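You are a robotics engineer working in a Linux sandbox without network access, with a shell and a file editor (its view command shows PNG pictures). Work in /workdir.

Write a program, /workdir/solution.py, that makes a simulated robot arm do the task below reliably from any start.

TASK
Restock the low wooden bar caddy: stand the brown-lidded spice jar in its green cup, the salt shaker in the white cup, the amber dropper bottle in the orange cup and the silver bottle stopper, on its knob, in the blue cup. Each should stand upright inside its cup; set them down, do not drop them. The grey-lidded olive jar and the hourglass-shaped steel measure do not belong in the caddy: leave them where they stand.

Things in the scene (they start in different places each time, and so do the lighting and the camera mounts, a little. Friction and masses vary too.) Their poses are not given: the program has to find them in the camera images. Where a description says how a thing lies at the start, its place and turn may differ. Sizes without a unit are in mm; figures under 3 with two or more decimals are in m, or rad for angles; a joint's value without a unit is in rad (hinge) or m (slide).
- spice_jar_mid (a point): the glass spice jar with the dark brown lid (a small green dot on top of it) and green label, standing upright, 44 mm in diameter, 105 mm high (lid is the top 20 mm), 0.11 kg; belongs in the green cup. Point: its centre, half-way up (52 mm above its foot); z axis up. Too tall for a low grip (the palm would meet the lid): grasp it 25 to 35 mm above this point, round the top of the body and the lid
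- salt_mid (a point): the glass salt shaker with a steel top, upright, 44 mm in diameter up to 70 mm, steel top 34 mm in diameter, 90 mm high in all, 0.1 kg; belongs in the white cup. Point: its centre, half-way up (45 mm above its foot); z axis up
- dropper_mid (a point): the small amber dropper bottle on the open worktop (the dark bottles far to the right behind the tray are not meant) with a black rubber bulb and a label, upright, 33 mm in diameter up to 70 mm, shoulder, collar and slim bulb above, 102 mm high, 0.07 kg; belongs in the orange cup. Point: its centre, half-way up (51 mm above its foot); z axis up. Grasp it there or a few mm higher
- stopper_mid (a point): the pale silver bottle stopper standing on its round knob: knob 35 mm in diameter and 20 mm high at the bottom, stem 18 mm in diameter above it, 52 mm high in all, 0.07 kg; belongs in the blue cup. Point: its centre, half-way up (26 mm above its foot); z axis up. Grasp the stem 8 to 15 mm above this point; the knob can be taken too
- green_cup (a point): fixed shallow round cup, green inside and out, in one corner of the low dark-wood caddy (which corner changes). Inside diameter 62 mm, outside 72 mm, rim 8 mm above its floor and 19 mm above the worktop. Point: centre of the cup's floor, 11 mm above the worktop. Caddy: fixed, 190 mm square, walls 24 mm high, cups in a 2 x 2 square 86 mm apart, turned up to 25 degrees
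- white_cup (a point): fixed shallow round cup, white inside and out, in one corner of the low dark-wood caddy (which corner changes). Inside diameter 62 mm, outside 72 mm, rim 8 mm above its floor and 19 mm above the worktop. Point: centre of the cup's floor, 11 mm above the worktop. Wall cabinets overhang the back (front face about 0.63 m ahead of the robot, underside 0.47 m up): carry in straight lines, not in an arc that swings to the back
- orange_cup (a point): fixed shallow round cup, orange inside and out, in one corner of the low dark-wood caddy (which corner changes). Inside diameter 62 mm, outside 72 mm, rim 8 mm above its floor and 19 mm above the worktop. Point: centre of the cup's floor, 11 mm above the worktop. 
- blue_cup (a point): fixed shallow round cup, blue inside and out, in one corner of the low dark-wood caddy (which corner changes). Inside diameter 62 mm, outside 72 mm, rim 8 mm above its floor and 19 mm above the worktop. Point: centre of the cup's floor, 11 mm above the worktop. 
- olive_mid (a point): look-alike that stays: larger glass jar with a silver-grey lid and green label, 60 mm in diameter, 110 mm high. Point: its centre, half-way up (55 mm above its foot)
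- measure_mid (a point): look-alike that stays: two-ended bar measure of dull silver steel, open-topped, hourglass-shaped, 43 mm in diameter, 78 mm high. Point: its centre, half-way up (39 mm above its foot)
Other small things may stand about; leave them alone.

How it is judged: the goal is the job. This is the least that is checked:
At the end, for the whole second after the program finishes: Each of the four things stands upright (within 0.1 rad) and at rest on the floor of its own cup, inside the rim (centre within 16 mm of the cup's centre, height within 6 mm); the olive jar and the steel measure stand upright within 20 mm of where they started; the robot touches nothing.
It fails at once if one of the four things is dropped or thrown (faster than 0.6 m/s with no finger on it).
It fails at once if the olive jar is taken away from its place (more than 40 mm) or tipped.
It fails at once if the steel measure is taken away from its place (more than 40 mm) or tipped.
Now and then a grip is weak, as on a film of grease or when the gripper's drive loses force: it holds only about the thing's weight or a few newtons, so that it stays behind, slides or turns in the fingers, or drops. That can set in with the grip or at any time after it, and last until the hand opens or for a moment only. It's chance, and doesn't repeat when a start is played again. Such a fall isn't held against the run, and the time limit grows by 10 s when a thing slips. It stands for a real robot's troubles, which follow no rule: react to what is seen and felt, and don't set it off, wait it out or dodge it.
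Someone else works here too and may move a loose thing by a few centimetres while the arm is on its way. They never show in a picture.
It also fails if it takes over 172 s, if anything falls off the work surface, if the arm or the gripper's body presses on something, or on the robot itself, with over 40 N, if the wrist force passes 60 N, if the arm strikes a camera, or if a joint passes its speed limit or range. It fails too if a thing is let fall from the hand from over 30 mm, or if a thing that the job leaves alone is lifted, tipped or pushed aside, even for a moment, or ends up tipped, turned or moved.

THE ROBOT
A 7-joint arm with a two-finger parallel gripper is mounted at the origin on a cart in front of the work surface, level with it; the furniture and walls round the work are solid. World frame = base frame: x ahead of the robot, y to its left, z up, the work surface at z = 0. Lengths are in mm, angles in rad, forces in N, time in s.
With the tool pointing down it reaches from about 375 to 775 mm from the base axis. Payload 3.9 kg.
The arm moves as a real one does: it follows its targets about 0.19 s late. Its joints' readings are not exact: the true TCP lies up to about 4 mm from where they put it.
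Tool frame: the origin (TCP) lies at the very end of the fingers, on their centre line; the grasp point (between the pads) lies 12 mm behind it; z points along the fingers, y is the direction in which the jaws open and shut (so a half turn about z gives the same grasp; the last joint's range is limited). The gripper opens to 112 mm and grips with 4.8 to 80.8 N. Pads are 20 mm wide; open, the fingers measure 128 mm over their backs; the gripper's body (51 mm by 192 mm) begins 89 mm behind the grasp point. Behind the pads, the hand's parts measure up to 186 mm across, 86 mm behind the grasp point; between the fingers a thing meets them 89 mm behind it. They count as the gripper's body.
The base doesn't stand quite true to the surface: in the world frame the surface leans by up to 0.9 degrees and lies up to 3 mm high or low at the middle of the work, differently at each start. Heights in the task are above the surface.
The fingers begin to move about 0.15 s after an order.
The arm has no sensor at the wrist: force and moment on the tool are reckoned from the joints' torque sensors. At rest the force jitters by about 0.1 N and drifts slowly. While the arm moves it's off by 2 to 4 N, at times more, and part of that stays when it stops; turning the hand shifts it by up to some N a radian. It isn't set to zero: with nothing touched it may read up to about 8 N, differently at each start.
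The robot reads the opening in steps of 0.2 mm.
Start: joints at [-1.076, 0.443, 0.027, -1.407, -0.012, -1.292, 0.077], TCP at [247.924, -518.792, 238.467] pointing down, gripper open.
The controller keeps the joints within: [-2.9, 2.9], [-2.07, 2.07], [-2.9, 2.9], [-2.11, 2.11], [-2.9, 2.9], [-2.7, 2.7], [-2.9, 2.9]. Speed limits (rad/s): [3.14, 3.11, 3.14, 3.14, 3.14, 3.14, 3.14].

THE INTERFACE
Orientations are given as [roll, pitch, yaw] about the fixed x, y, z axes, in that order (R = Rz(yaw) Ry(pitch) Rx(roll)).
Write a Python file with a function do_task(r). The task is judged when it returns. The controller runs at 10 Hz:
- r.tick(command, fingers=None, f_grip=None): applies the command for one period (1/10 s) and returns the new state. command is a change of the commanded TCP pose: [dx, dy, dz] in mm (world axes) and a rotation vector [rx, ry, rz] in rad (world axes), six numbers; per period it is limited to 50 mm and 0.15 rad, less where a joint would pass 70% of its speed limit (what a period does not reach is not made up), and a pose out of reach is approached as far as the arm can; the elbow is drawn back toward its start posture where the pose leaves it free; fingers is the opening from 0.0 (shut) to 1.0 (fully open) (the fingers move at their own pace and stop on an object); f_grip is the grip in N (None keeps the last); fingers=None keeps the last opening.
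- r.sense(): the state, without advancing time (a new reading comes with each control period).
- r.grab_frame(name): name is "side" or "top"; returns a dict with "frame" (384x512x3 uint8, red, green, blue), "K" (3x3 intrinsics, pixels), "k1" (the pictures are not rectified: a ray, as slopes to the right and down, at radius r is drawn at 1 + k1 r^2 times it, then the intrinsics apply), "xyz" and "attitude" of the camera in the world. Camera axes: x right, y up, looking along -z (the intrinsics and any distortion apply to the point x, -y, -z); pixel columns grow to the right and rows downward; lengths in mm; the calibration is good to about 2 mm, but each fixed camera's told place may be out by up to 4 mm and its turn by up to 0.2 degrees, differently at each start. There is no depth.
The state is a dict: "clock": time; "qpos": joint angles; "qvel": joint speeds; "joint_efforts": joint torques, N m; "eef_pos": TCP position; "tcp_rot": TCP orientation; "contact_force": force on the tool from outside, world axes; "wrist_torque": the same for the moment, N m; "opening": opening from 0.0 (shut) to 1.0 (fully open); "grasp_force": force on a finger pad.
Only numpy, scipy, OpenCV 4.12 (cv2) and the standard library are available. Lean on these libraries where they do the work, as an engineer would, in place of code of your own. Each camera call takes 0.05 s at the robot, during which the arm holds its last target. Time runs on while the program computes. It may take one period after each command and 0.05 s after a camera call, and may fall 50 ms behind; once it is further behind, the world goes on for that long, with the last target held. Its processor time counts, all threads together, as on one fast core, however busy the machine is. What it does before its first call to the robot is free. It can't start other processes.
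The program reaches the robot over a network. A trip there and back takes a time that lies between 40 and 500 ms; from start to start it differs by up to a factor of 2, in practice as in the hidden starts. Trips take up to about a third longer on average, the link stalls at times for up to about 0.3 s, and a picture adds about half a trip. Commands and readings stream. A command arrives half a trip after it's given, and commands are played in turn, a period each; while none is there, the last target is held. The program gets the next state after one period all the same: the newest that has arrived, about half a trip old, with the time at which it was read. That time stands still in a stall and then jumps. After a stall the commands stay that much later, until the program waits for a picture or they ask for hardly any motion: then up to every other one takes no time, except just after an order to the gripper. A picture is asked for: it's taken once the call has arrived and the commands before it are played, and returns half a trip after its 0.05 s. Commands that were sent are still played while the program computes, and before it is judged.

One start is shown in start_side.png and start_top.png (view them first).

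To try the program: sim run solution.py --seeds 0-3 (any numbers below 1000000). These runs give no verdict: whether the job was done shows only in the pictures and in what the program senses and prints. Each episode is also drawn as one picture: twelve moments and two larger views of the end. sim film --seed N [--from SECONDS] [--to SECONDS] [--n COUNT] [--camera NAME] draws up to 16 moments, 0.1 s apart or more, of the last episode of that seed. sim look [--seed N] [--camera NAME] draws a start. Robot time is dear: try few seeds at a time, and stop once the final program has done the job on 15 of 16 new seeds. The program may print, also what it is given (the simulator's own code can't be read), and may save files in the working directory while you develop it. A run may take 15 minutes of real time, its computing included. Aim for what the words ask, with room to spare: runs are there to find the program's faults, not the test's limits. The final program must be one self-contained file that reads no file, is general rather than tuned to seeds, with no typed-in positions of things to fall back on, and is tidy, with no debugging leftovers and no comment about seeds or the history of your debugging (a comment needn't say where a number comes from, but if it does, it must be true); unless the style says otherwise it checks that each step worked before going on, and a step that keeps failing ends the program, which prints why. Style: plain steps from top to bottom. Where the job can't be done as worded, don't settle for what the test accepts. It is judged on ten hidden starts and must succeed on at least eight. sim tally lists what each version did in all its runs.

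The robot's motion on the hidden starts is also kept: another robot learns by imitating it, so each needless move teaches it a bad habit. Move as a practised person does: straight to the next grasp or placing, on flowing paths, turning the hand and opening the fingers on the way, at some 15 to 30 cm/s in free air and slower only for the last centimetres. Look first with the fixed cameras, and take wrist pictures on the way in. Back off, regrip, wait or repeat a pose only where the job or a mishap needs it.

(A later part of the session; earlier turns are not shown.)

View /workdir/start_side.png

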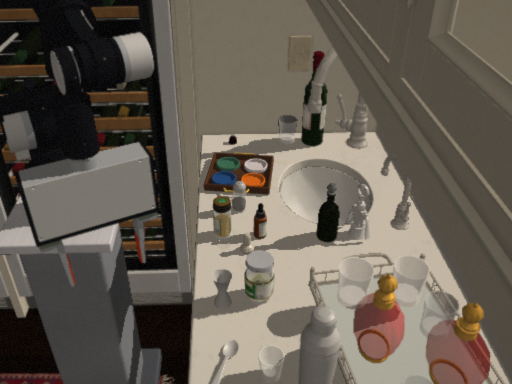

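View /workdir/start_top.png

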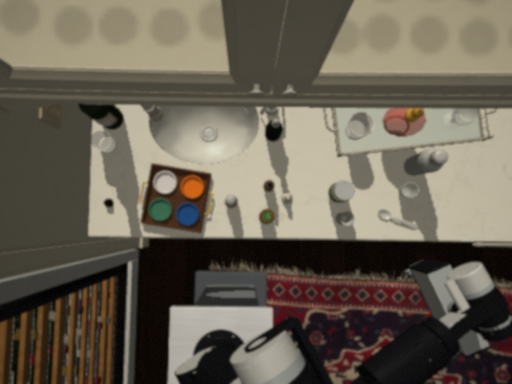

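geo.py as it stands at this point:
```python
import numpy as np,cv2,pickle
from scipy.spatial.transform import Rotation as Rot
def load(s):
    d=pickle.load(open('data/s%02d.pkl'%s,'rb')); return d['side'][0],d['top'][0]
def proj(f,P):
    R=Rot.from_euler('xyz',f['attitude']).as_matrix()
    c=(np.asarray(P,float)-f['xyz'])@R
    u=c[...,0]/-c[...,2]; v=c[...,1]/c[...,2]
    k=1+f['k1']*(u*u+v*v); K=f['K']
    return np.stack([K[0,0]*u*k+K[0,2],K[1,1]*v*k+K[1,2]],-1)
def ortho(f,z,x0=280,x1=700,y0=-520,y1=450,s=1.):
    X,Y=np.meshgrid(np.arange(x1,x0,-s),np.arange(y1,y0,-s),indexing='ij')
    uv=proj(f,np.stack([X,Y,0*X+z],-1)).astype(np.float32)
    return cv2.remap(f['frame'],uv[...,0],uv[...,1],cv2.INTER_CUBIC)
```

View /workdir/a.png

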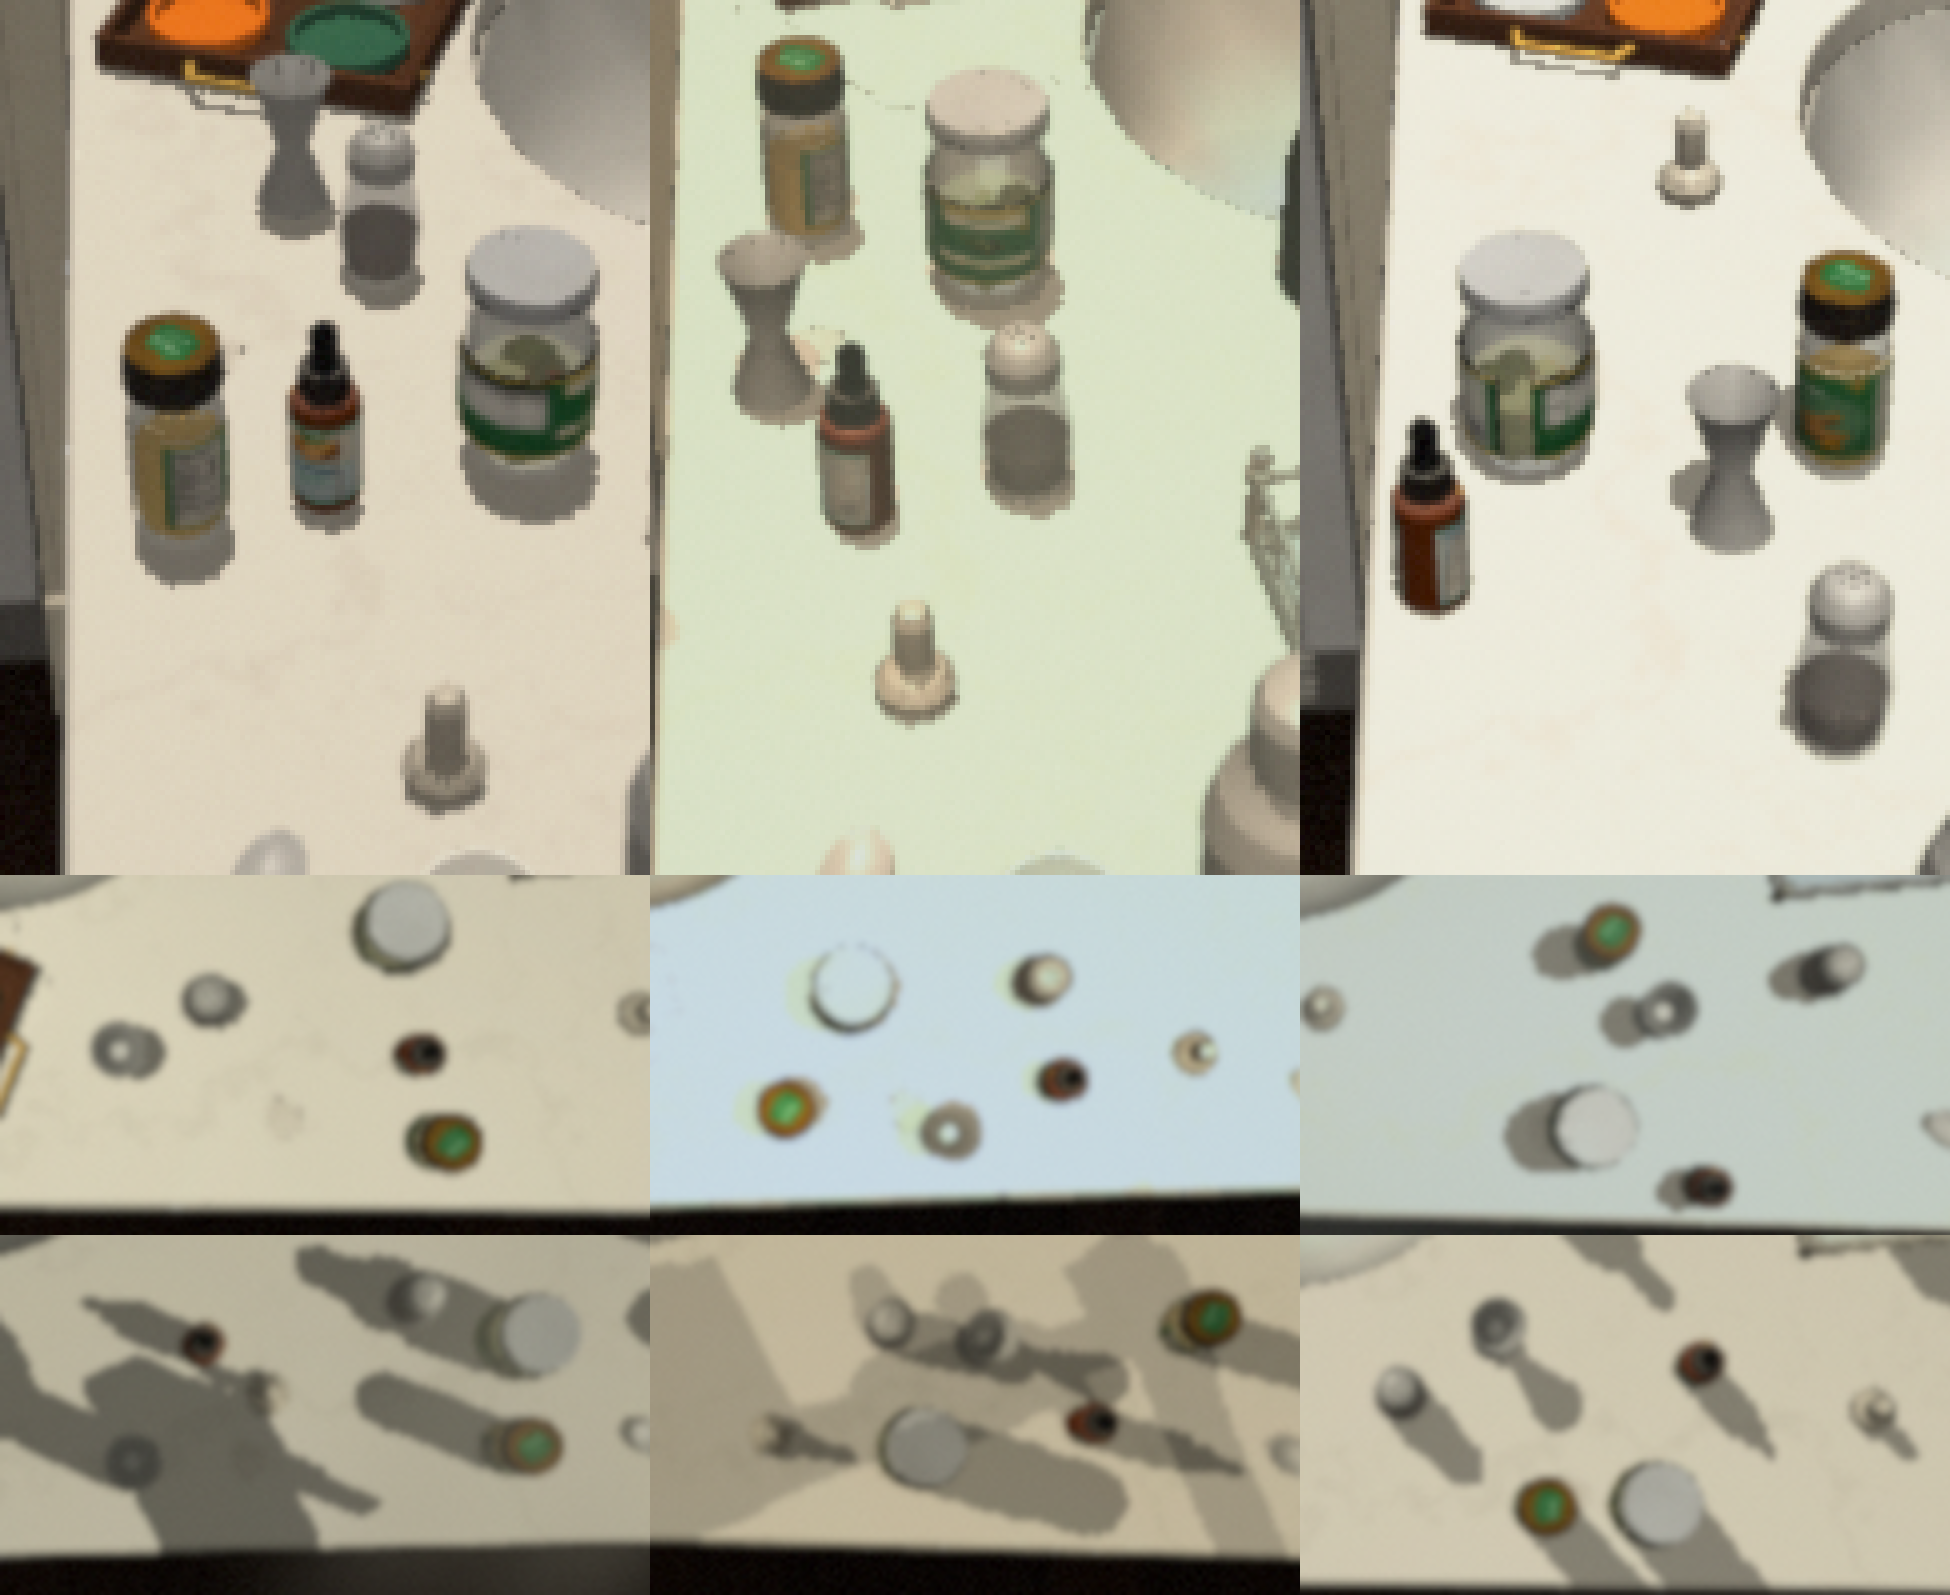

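```bash
cd /workdir; cat > vis.py <<'E'
import numpy as np, cv2
from scipy.spatial.transform import Rotation
cv2.setNumThreads(1)
# (radius, height, colour of band that ends here)
SHAPES = {
 'spice': [(20,2,0,0,0),(20,68,45,45,30),(21,85,60,60,60),(22,85,15,15,15),(22,105,15,15,15),(21,105,20,15,10),(12,105,50,38,15),(0,105,30,65,38)],
 'salt': [(19,3,0,0,0),(20,42,38,38,38),(19,42,42,42,42),(20,42,42,42,42),(17,68,70,70,70),(17,78,60,60,60),(13,86,75,75,75),(0,90,90,90,90)],
 'dropper': [(16,0,0,0,0),(16.5,10,35,25,20),(16.5,52,42,38,35),(16.5,60,30,15,10),(12,66,45,22,18),(11,68,15,15,15),(11,78,14,14,14),(6,80,25,25,25),(6,98,10,10,10),(0,102,15,15,15)],
 'stopper': [(12,0,0,0,0),(17.5,7,55,52,50),(17,13,65,62,60),(9,20,85,82,80),(8.5,26,55,52,50),(8.5,47,60,58,55),(6,51,80,78,75),(0,52,100,98,95)],
 'olive': [(29,5,0,0,0),(30,14,60,60,55),(30,56,35,45,35),(30,80,55,55,50),(25,96,60,60,60),(28,98,55,55,55),(28,108,58,58,60),(26,110,80,80,82),(0,110,88,88,92)],
 'measure': [(20,0,0,0,0),(16,14,58,58,58),(9.5,36,52,52,52),(9.5,42,45,45,45),(21,78,42,42,42),(19.5,78,62,62,62),(7,44,60,60,60),(0,44,90,90,90)],
}
RING=np.exp(2j*np.pi*np.arange(24)/24)
UP=np.array([0,0,1.])
SS=4
class View:
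    def __init__(s,f,name):
        s.name=name
        s.K,s.k1,s.xyz=f['K'],f['k1'],np.array(f['xyz'],float)
        s.R=Rotation.from_euler('xyz',f['attitude']).as_matrix()
        s.shift=np.zeros(2)
        s.blur={'side':.6,'top':1.1}[name]
        X,Y=np.meshgrid(np.arange(390,600,10),np.arange(-450,400,10))
        uv=np.rint(s.project(np.stack([X,Y,0*X],-1)).reshape(-1,2)).astype(int)
        px=f['frame'][uv[:,1].clip(0,383),uv[:,0].clip(0,511)].astype(np.float32)
        o=np.argsort(px.sum(1)); white=px[o[int(.6*len(o)):int(.9*len(o))]].mean(0)
        s.img=f['frame'].astype(np.float32)/white
        s.feat=features(cv2.GaussianBlur(s.img,(0,0),.5))
    def project(s,P):
        c=(np.asarray(P,float)-s.xyz)@s.R
        uv=np.stack([-c[...,0],c[...,1]],-1)/c[...,2:]
        uv=uv*(1+s.k1*(uv**2).sum(-1,keepdims=True))
        return uv*s.K[0,0]+s.K[:2,2]+s.shift
MIX=np.array([[1/3,1/3,1/3],[1,-1,0],[.35,.35,-.7]],np.float32)
EPS=.08
def features(img):
    c=cv2.transform(cv2.log(img+.15),MIX)
    g=np.dstack([cv2.Sobel(c,-1,1,0,scale=1/8),cv2.Sobel(c,-1,0,1,scale=1/8)])
    return g/np.sqrt(np.einsum('ijk,ijk->ij',g,g)+EPS**2)[...,None]
def bands(view,shape,foot,axis=UP):
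    """label image (supersampled), its origin"""
    prof=np.array(shape,float)
    u=np.cross(axis,[1,0,0] if abs(axis[0])<.9 else [0,1,0]);u/=np.linalg.norm(u);v=np.cross(axis,u)
    ring=np.outer(RING.real,u)+np.outer(RING.imag,v)
    uv=view.project(foot+prof[:,1,None,None]*axis+prof[:,0,None,None]*ring)
    lo=np.floor(uv.min((0,1))).astype(int)-3; hi=np.ceil(uv.max((0,1))).astype(int)+4
    pts=np.rint(((uv-lo+.5)*SS-.5)*16).astype(np.int32)
    lab=np.zeros((hi-lo)[::-1]*SS,np.uint8)
    order=range(1,len(prof))
    if axis@(view.xyz-foot)<0: order=order[::-1]
    for i in order:
        if prof[i-1,1]<prof[:i,1].max() and view.name=='side': continue
        p=pts[i-1] if prof[i,1]<=prof[i-1,1] else cv2.convexHull(pts[i-1:i+1].reshape(-1,2))
        cv2.fillConvexPoly(lab,p,i,shift=4)
    return lab,lo
def template(view,shape,foot,axis=UP):
    lab,lo=bands(view,shape,foot,axis)
    col=np.array(shape,np.float32)[:,2:]/100; col[0]=BG
    size=(lab.shape[1]//SS,lab.shape[0]//SS)
    img=cv2.GaussianBlur(cv2.resize(col[lab],size,interpolation=cv2.INTER_AREA),(0,0),np.hypot(view.blur,.5))
    cover=cv2.resize((lab>0).astype(np.float32),size,interpolation=cv2.INTER_AREA)
    mask=cv2.dilate(cover,np.ones((3,3)))
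    return features(img)*mask[...,None],mask,lo
BG=.9
def corr(a,b): return cv2.matchTemplate(np.ascontiguousarray(a),np.ascontiguousarray(b),cv2.TM_CCORR)
def match(view,shape,feet,vis=None):
    """feet: (n,m,3) -> ncc, visible share"""
    mid=feet.reshape(-1,3).mean(0)
    T,M,lo=template(view,shape,mid)
    h=UP*shape[-1][1]/2
    at=view.project(feet+h)-view.project(mid+h)+lo
    a=np.floor(at.min((0,1))).astype(int)-2; b=np.ceil(at.max((0,1))).astype(int)+2+M.shape[::-1]
    G=view.feat[a[1]:b[1],a[0]:b[0]]
    W=np.ones(G.shape[:2],np.float32) if vis is None else vis[a[1]:b[1],a[0]:b[0]]
    GW=G*W[...,None]
    tg=corr(GW[...,:3],T[...,:3])+corr(GW[...,3:],T[...,3:])
    T2=(T*T).sum(-1)
    tt=corr(W,T2); gg=corr((GW*G).sum(-1),M)
    full=T2.sum()
    ncc=tg/np.sqrt(np.maximum(tt+.05*full,0)*np.maximum(gg+.1*full,0))
    m=(at-a).astype(np.float32)
    return cv2.remap(ncc,m,None,cv2.INTER_CUBIC),cv2.remap(tt/full,m,None,cv2.INTER_LINEAR)
def grid(x0,x1,y0,y1,step,z=0):
    X,Y=np.meshgrid(np.arange(x0,x1,step),np.arange(y0,y1,step),indexing='ij')
    return np.stack([X,Y,0*X+z],-1).astype(float)
def hide(view,things):
    W=np.ones(view.img.shape[:2],np.float32)
    for n,p in things:
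        _,M,lo=template(view,SHAPES[n],p)
        W[lo[1]:lo[1]+M.shape[0],lo[0]:lo[0]+M.shape[1]]*=1-M
    return W
E
cat > t1.py <<'E'
from geo import load
from vis import *
import time,pickle,sys
out=[];res={}
for s in range(24):
    a,b=load(s); t0=time.process_time(); V=[View(a,'side'),View(b,'top')]
    F=grid(380,620,-480,60,3)
    S={}
    for n,sh in SHAPES.items():
        m=[np.block([[match(v,sh,F[i:i+40,j:j+36])[0] for j in range(0,180,36)] for i in (0,40)]) for v in V]
        S[n]=cv2.dilate(m[0],np.ones((7,5)))+m[1],m
    found={};txt=''
    while len(found)<6:
        n=max((n for n in S if n not in found),key=lambda n:S[n][0].max())
        i=np.unravel_index(S[n][0].argmax(),F.shape[:2]); p=F[i]; found[n]=p
        best=S[n][0][i]
        for k in S: S[k][0][np.linalg.norm(F-p,axis=-1)<45]=-1
        txt+=' %s %.2f/%.2f(%.2f)'%(n[:3],best-S[n][1][1][i],S[n][1][1][i],S[n][0].max())
    print(s,'%.2f'%(time.process_time()-t0),txt); res[s]=found
    ims=[]
    for v,f,c in zip(V,(a,b),((130,350,180,340),(155,255,200,390))):
        im=cv2.resize(f['frame'],None,fx=2,fy=2,interpolation=cv2.INTER_CUBIC)
        for n,p in found.items():
            u=(v.project(p+UP*SHAPES[n][-1][1]*.8)*2+.5).astype(int); cv2.circle(im,u,2,(255,0,0),-1); cv2.putText(im,n[:2],u+[6,0],0,.5,(255,0,255))
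        ims.append(im[c[0]*2:c[1]*2,c[2]*2:c[3]*2])
    out.append(ims[0])
pickle.dump(res,open('data/res.pkl','wb'))
cv2.imwrite('a.png',np.vstack([np.hstack(out[i:i+6]) for i in range(0,24,6)])[...,::-1])
E
python t1.py
```

View /workdir/a.png

```text
0 0.48  dro 0.79/0.91(1.05) sto 0.77/0.83(1.14) spi 0.68/0.88(0.92) sal 0.67/0.84(1.16) mea 0.49/0.77(0.70) oli 0.34/0.84(0.56)
1 0.40  mea 0.77/0.90(1.28) dro 0.74/0.86(0.93) spi 0.66/0.86(0.78) sto 0.78/0.73(1.06) oli 0.39/0.86(0.71) sal 0.40/0.81(0.82)
2 0.40  dro 0.68/0.90(1.25) spi 0.68/0.87(0.89) sto 0.68/0.65(1.13) mea 0.64/0.68(1.04) sal 0.53/0.66(0.96) oli 0.34/0.78(0.62)
3 0.38  dro 0.80/0.92(0.93) sto 0.73/0.83(1.22) spi 0.72/0.84(0.89) mea 0.63/0.88(1.48) oli 0.47/0.85(0.56) sal 0.51/0.62(0.91)
4 0.40  mea 0.87/0.93(1.32) dro 0.80/0.90(0.92) sto 0.74/0.85(1.15) spi 0.64/0.86(0.75) sal 0.70/0.78(0.85) oli 0.40/0.82(0.53)
5 0.37  dro 0.79/0.91(0.96) sto 0.78/0.79(1.09) sal 0.69/0.80(1.00) spi 0.69/0.80(0.80) mea 0.59/0.86(0.74) oli 0.55/0.82(0.41)
6 0.39  mea 0.81/0.92(1.15) dro 0.77/0.90(0.94) spi 0.72/0.88(0.95) sal 0.68/0.91(1.07) sto 0.64/0.89(0.95) oli 0.49/0.86(0.50)
7 0.37  dro 0.84/0.88(0.98) sto 0.81/0.85(1.16) sal 0.74/0.89(1.21) spi 0.70/0.82(0.94) mea 0.64/0.89(0.67) oli 0.45/0.70(0.52)
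8 0.39  dro 0.82/0.92(0.81) spi 0.77/0.87(0.86) mea 0.71/0.89(1.23) sto 0.76/0.84(1.16) sal 0.65/0.78(0.95) oli 0.53/0.85(0.45)
9 0.39  dro 0.83/0.89(0.98) sto 0.75/0.89(1.20) spi 0.76/0.86(0.84) sal 0.72/0.82(1.04) mea 0.50/0.87(0.71) oli 0.38/0.80(0.34)
10 0.39  sto 0.66/0.87(1.05) dro 0.62/0.90(1.01) sal 0.66/0.82(1.22) mea 0.60/0.87(1.03) spi 0.58/0.86(0.47) oli 0.32/0.77(0.48)
11 0.39  dro 0.75/0.89(1.19) mea 0.85/0.67(1.05) sal 0.65/0.84(0.94) spi 0.49/0.86(0.58) sto 0.61/0.70(0.90) oli 0.31/0.79(0.75)
12 0.39  dro 0.76/0.92(0.95) sto 0.76/0.89(1.08) spi 0.71/0.87(0.73) mea 0.58/0.91(1.29) oli 0.43/0.85(0.76) sal 0.46/0.82(0.89)
13 0.41  mea 0.88/0.93(1.28) sto 0.80/0.88(1.09) dro 0.73/0.90(0.94) spi 0.67/0.87(0.77) sal 0.56/0.82(0.89) oli 0.32/0.78(0.45)
14 0.38  dro 0.70/0.83(0.89) sto 0.73/0.75(1.17) spi 0.51/0.85(0.70) mea 0.41/0.73(0.80) sal 0.53/0.54(0.76) oli 0.30/0.63(0.55)
15 0.37  dro 0.75/0.91(0.92) sal 0.67/0.88(1.09) mea 0.57/0.91(0.94) spi 0.60/0.80(0.55) sto 0.35/0.87(0.89) oli 0.32/0.85(0.42)
16 0.36  mea 0.82/0.91(1.08) dro 0.80/0.90(0.95) sto 0.78/0.88(1.25) sal 0.64/0.84(0.94) spi 0.64/0.81(0.57) oli 0.32/0.86(0.41)
17 0.37  dro 0.76/0.86(0.84) mea 0.73/0.85(1.34) spi 0.73/0.83(0.72) sal 0.63/0.88(1.00) sto 0.48/0.84(0.92) oli 0.26/0.85(0.42)
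18 0.38  mea 0.86/0.89(1.36) dro 0.72/0.93(1.01) sto 0.80/0.78(1.09) spi 0.66/0.86(0.81) sal 0.64/0.75(0.92) oli 0.37/0.66(0.45)
19 0.37  spi 0.71/0.85(0.79) mea 0.62/0.92(1.34) sto 0.68/0.79(1.17) sal 0.67/0.74(1.06) dro 0.31/0.91(0.84) oli 0.39/0.82(0.49)
20 0.38  mea 0.76/0.87(0.94) dro 0.59/0.87(0.86) spi 0.53/0.84(0.62) oli 0.26/0.79(0.74) sto 0.32/0.67(0.96) sal 0.36/0.50(0.82)
21 0.39  mea 0.77/0.88(1.27) dro 0.75/0.88(1.04) sto 0.81/0.77(1.10) spi 0.69/0.87(0.84) sal 0.63/0.78(0.87) oli 0.47/0.85(0.46)
22 0.37  dro 0.81/0.91(0.92) mea 0.70/0.91(1.31) sto 0.73/0.83(1.18) sal 0.64/0.84(0.84) spi 0.53/0.88(0.55) oli 0.32/0.84(0.51)
23 0.38  dro 0.79/0.89(1.03) spi 0.68/0.81(0.81) mea 0.60/0.68(1.11) oli 0.39/0.75(0.68) sal 0.54/0.58(0.84) sto 0.63/0.44(0.95)
```

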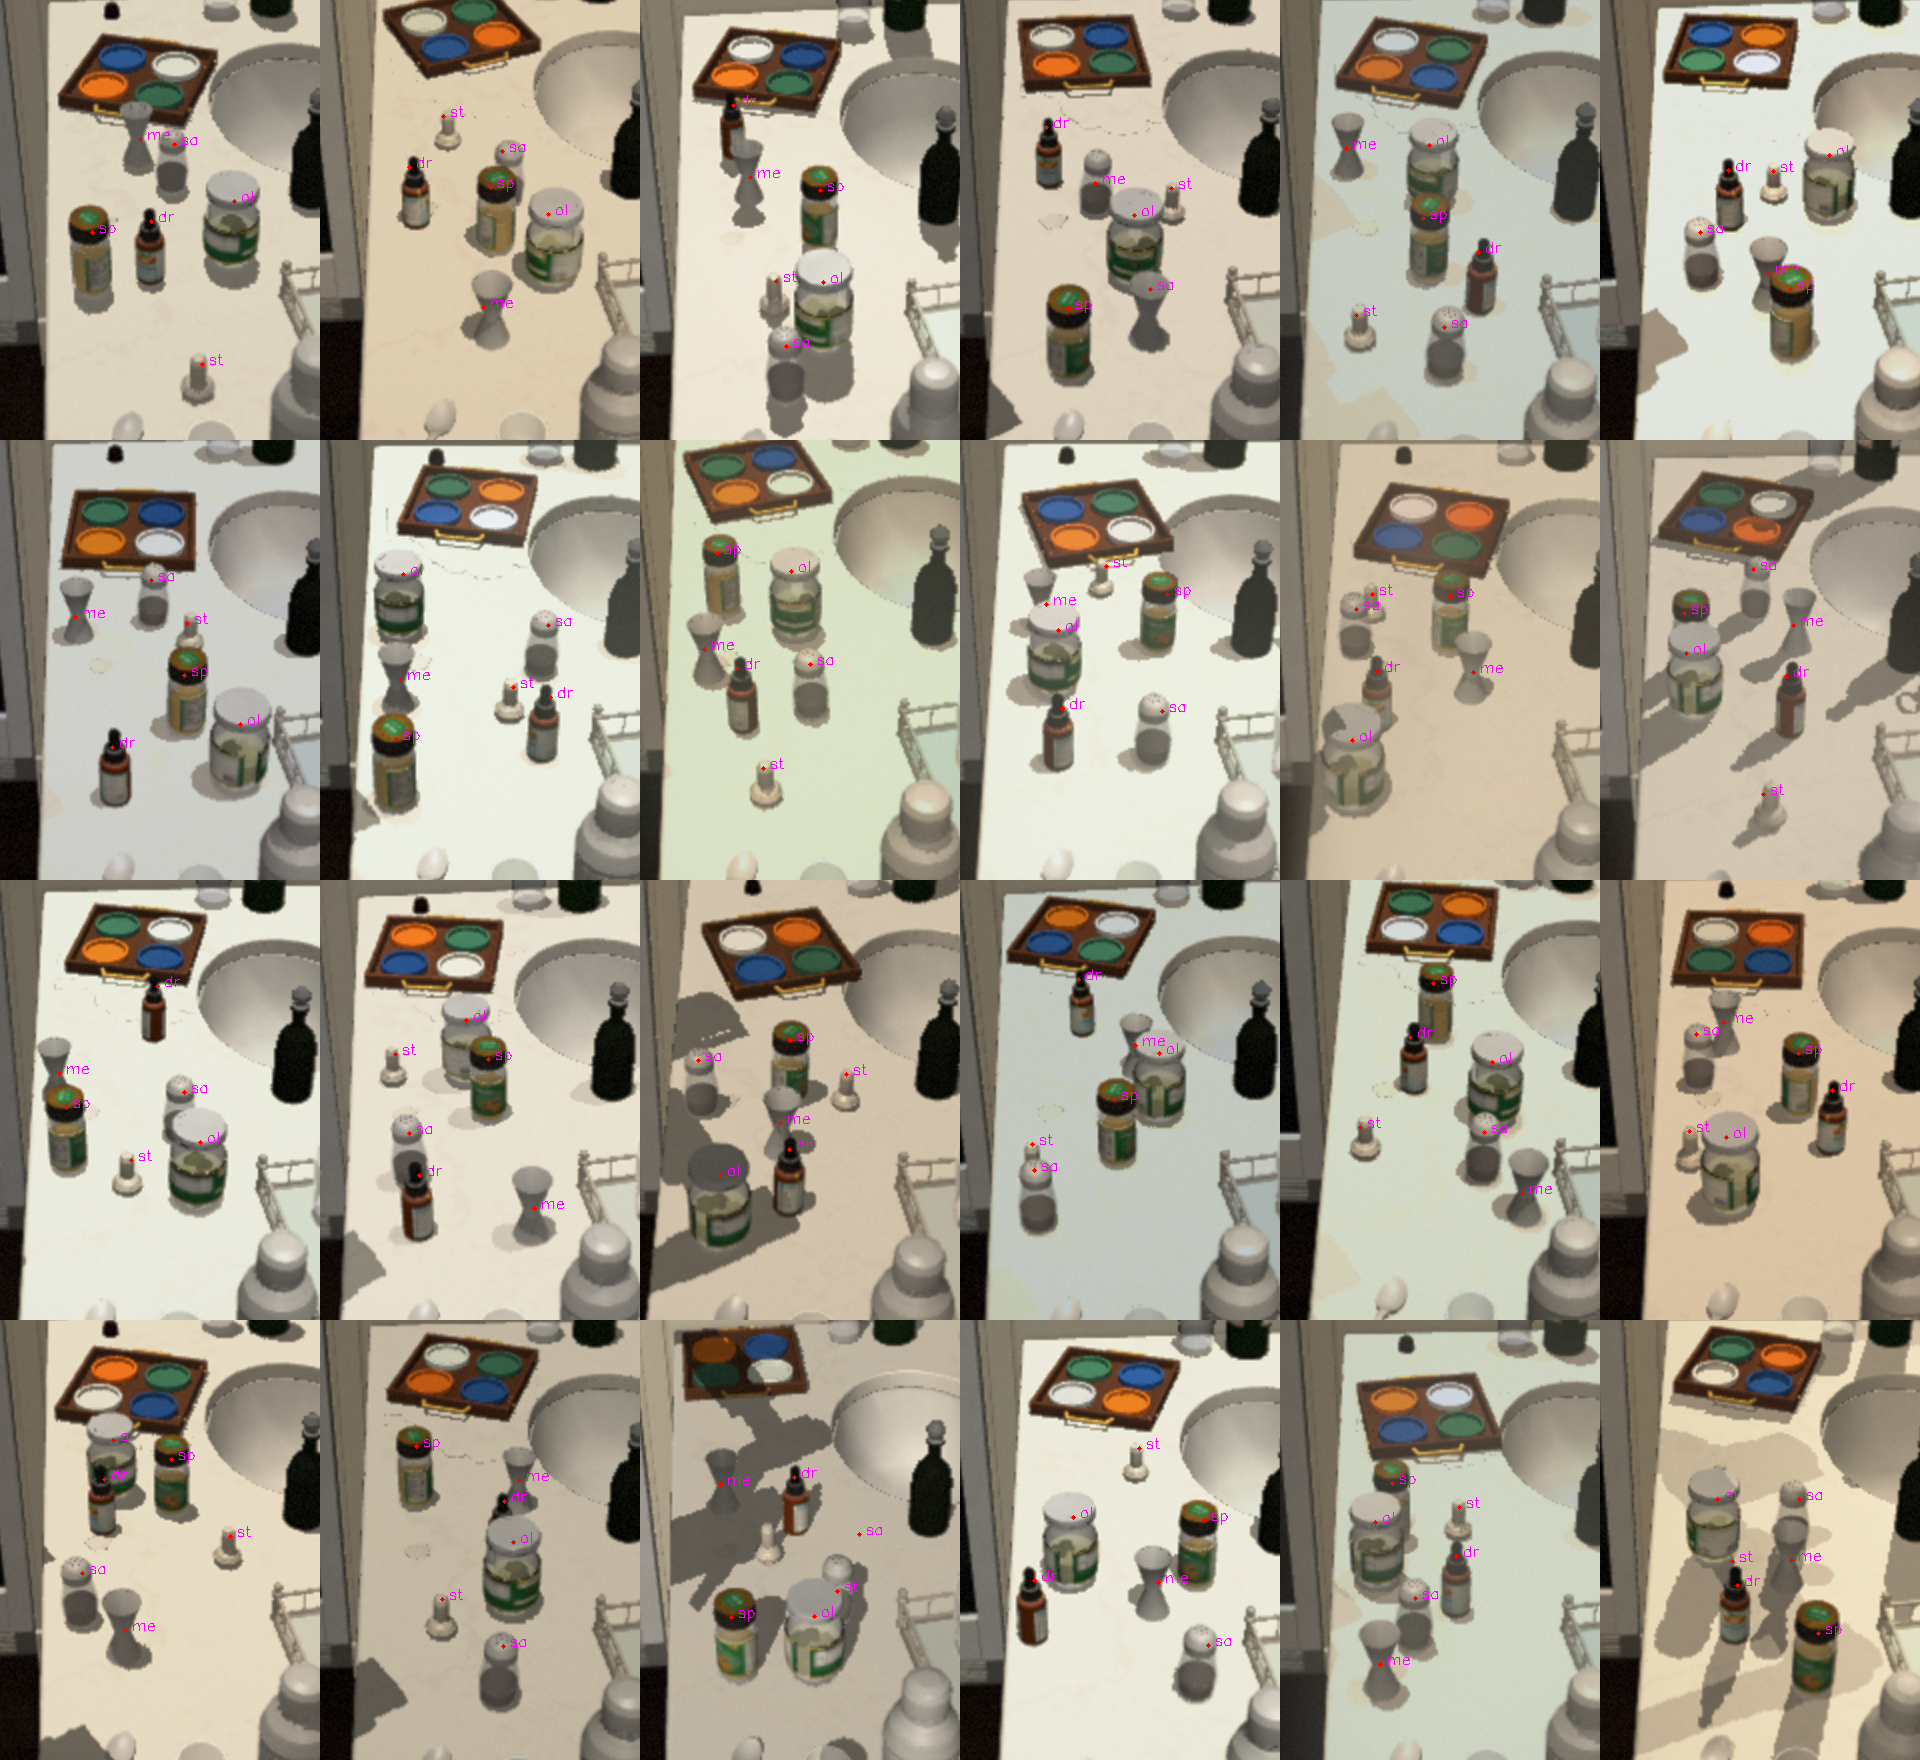

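```bash
cd /workdir; cat > fit.py <<'E'
from geo import load
import vis
from vis import *
import pickle,copy,sys
from multiprocessing import Pool
res=pickle.load(open('data/res.pkl','rb'))
res[3]['salt'],res[3]['measure']=res[3]['measure'],res[3]['salt']
V={s:[View(f,n) for f,n in zip(load(s),('side','top'))] for s in range(24)}
def back(v,uv,z):
    p=np.array([480.,-200,z])
    for i in range(5):
        J=np.stack([v.project(p+e)-v.project(p) for e in np.eye(3)[:2]],1); p[:2]+=np.linalg.solve(J,uv-v.project(p))
    return p*[1,1,0]
res[20]['salt']=back(V[20][1],np.array([215+425/4,160+(1295-1235)/4]),85)
res[20]['stopper']=back(V[20][1],np.array([215+268/4,160+(1392-1235)/4]),25)
res[23]['stopper']=back(V[23][1],np.array([215+(772-650)/4,160+(1435-1235)/4]),25)
def loc(v,sh,p,w,W=None,st=1):
    F=grid(p[0]-w,p[0]+w+.1,p[1]-w,p[1]+w+.1,st); m,vi=match(v,sh,F,W); i=np.unravel_index(m.argmax(),m.shape); return F[i],m[i],vi[i]
SH=copy.deepcopy(SHAPES)
def label():
    L={}
    for s in range(24):
        for n in SH: res[s][n]=loc(V[s][1],SH[n],res[s][n],6)[0]
        V[s][0].shift[:]=0; d=[];Ws={}
        for n in SH:
            p=res[s][n]; W=hide(V[s][0],[(k,q) for k,q in res[s].items() if q[1]<p[1]-20]); 
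            q,m,vi=loc(V[s][0],SH[n],p,16,W)
            if vi>.7: d.append(V[s][0].project(q+50*UP)-V[s][0].project(p+50*UP))
        V[s][0].shift[:]=np.median(d,0)
        for n in SH:
            p=res[s][n]; W=hide(V[s][0],[(k,q) for k,q in res[s].items() if q[1]<p[1]-20]); L[s,n]=W
    return L
def ncc(v,sh,p,W):
    T,M,lo=template(v,sh,p); sl=np.s_[lo[1]:lo[1]+M.shape[0],lo[0]:lo[0]+M.shape[1]]
    G=v.feat[sl]; w=1 if W is None else W[sl]
    T2=(T*T).sum(-1); f=T2.sum()
    return ((T*G).sum(-1)*w).sum()/np.sqrt(((T2*w).sum()+.05*f)*(((G*G).sum(-1)*w*M).sum()+.1*f))
def opt(n):
    sh=np.array(SH[n],float); sh0=np.array(SHAPES[n],float)
    def J(sh): return np.mean([ncc(V[s][0],sh,res[s][n],L[s,n])+ncc(V[s][1],sh,res[s][n],None) for s in range(24)])-1e-4*((sh-sh0)[:,:2]**2).sum()
    best=b0=J(sh)
    for it in range(2):
      for i in range(len(sh)):
        for e in ([1,0,0,0,0],[0,2,0,0,0],[0,0,1,1,1],[0,0,1,0,0],[0,0,0,0,1]):
            e=np.array(e,float)
            if i==0 and e[2:].any(): continue
            if i==len(sh)-1 and e[0]: continue
            e[2:]*=max(2,round(sh[i,3]*.08))
            for sg in (1,-1):
                ok=False
                while True:
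                    t=sh.copy(); t[i]+=sg*e
                    if e[1]:
                        t[:,1]=np.where(sh0[:,1]==sh0[i,1],t[i,1],t[:,1])
                        if (np.sign(np.diff(t[:,1]))!=np.sign(np.diff(sh0[:,1]))).any(): break
                    if t.min()<0: break
                    j=J(t)
                    if j>best+3e-4: best,sh,ok=j,t,True
                    else: break
                if ok: break
    print(n,b0,best,flush=True)
    return [tuple(float(x) for x in r) for r in sh]
for rnd in range(2):
    L=label()
    with Pool(4) as P: SH=dict(zip(SH,P.map(opt,list(SH))))
for n in SH: print(repr(n)+':',str(SH[n]).replace('.0',''),',')
L=label()
print(np.round([V[s][0].shift for s in V],1).T)
print(np.min([list(r.values()) for r in res.values()],(0,1)),np.max([list(r.values()) for r in res.values()],(0,1)))
print([round(min(np.linalg.norm(a-b) for a in r.values() for b in r.values() if a is not b)) for r in res.values()])
pickle.dump((res,SH),open('data/truth.pkl','wb'))
E
time OMP_NUM_THREADS=1 python fit.py
```

```text
stopper 1.4732736349105835 1.6255975477218627
salt 1.369593620300293 1.4854796684265137
spice 1.5437898635864258 1.617002286338806
dropper 1.6642203330993652 1.7006081945419311
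measure 1.5776134729385376 1.6049379079818726
olive 1.2107621431350708 1.4162499612808228
stopper 1.6318858377456664 1.6405159776687621
salt 1.5587350881576538 1.5823663757324218
spice 1.6112770217895507 1.6200591836929321
dropper 1.6956716186523437 1.6966639167785644
measure 1.6139408319473267 1.6170734136581422
olive 1.425046653175354 1.4358206695556641
'spice': [(22, 6, 0, 0, 0), (22, 66, 41, 45, 38), (21, 87, 55, 51, 43), (22, 87, 15, 15, 15), (21, 105, 23, 21, 19), (20, 105, 26, 23, 24), (11, 105, 56, 44, 21), (0, 105, 41, 70, 43)] ,
'salt': [(19, 7, 0, 0, 0), (19, 44, 65, 65, 65), (19, 44, 42, 42, 42), (19, 44, 42, 42, 42), (16, 68, 70, 70, 70), (16, 78, 59, 59, 59), (11, 82, 75, 75, 75), (0, 90, 90, 90, 90)] ,
'dropper': [(16, 0, 0, 0, 0), (17.5, 10, 31, 25, 20), (16.5, 54, 36, 32, 29), (15.5, 58, 20, 11, 6), (12, 66, 43, 26, 22), (11, 68, 15, 15, 15), (11, 76, 18, 14, 14), (6, 80, 33, 29, 29), (6, 96, 14, 12, 12), (0, 102, 15, 13, 13)] ,
'stopper': [(14, 0, 0, 0, 0), (17.5, 3, 55, 52, 50), (17, 13, 65, 62, 60), (7, 20, 78, 75, 73), (8.5, 24, 76, 73, 71), (8.5, 47, 65, 63, 60), (4, 51, 80, 78, 75), (0, 52, 92, 90, 87)] ,
'olive': [(30, 3, 0, 0, 0), (30, 20, 70, 70, 70), (33, 52, 51, 53, 51), (31, 74, 55, 55, 54), (24, 96, 70, 70, 70), (29, 98, 55, 55, 55), (28, 108, 57, 57, 59), (27, 110, 80, 80, 82), (0, 110, 88, 88, 92)] ,
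'measure': [(20, 2, 0, 0, 0), (16, 14, 58, 58, 58), (8.5, 36, 52, 52, 52), (9.5, 42, 53, 53, 53), (20, 78, 49, 49, 49), (19.5, 78, 42, 42, 42), (6, 44, 70, 70, 70), (0, 44, 90, 90, 90)] ,
[[-1.4  2.5 -0.6  0.6  1.5 -0.3  0.7 -2.   0.8 -3.6 -0.5  2.6 -1.7 -1.6
  -0.4  0.3  1.   0.4 -1.6 -0.7  1.1 -2.9 -0.4 -1.5]
 [-0.   2.5 -0.3  2.1  0.2  0.8 -1.9  0.9  1.7  0.6 -0.7 -0.6  0.5  0.2
   2.5  2.8 -0.6  2.7 -0.3  3.2  0.4  1.7 -0.2 -1.7]]
[ 398. -462.    0.] [593.   6.   0.]
[69, 82, 75, 83, 80, 74, 71, 72, 79, 104, 76, 83, 81, 84, 71, 75, 72, 76, 74, 82, 65, 74, 73, 73]

real	0m16.602s
user	0m39.523s
sys	0m0.471s
```

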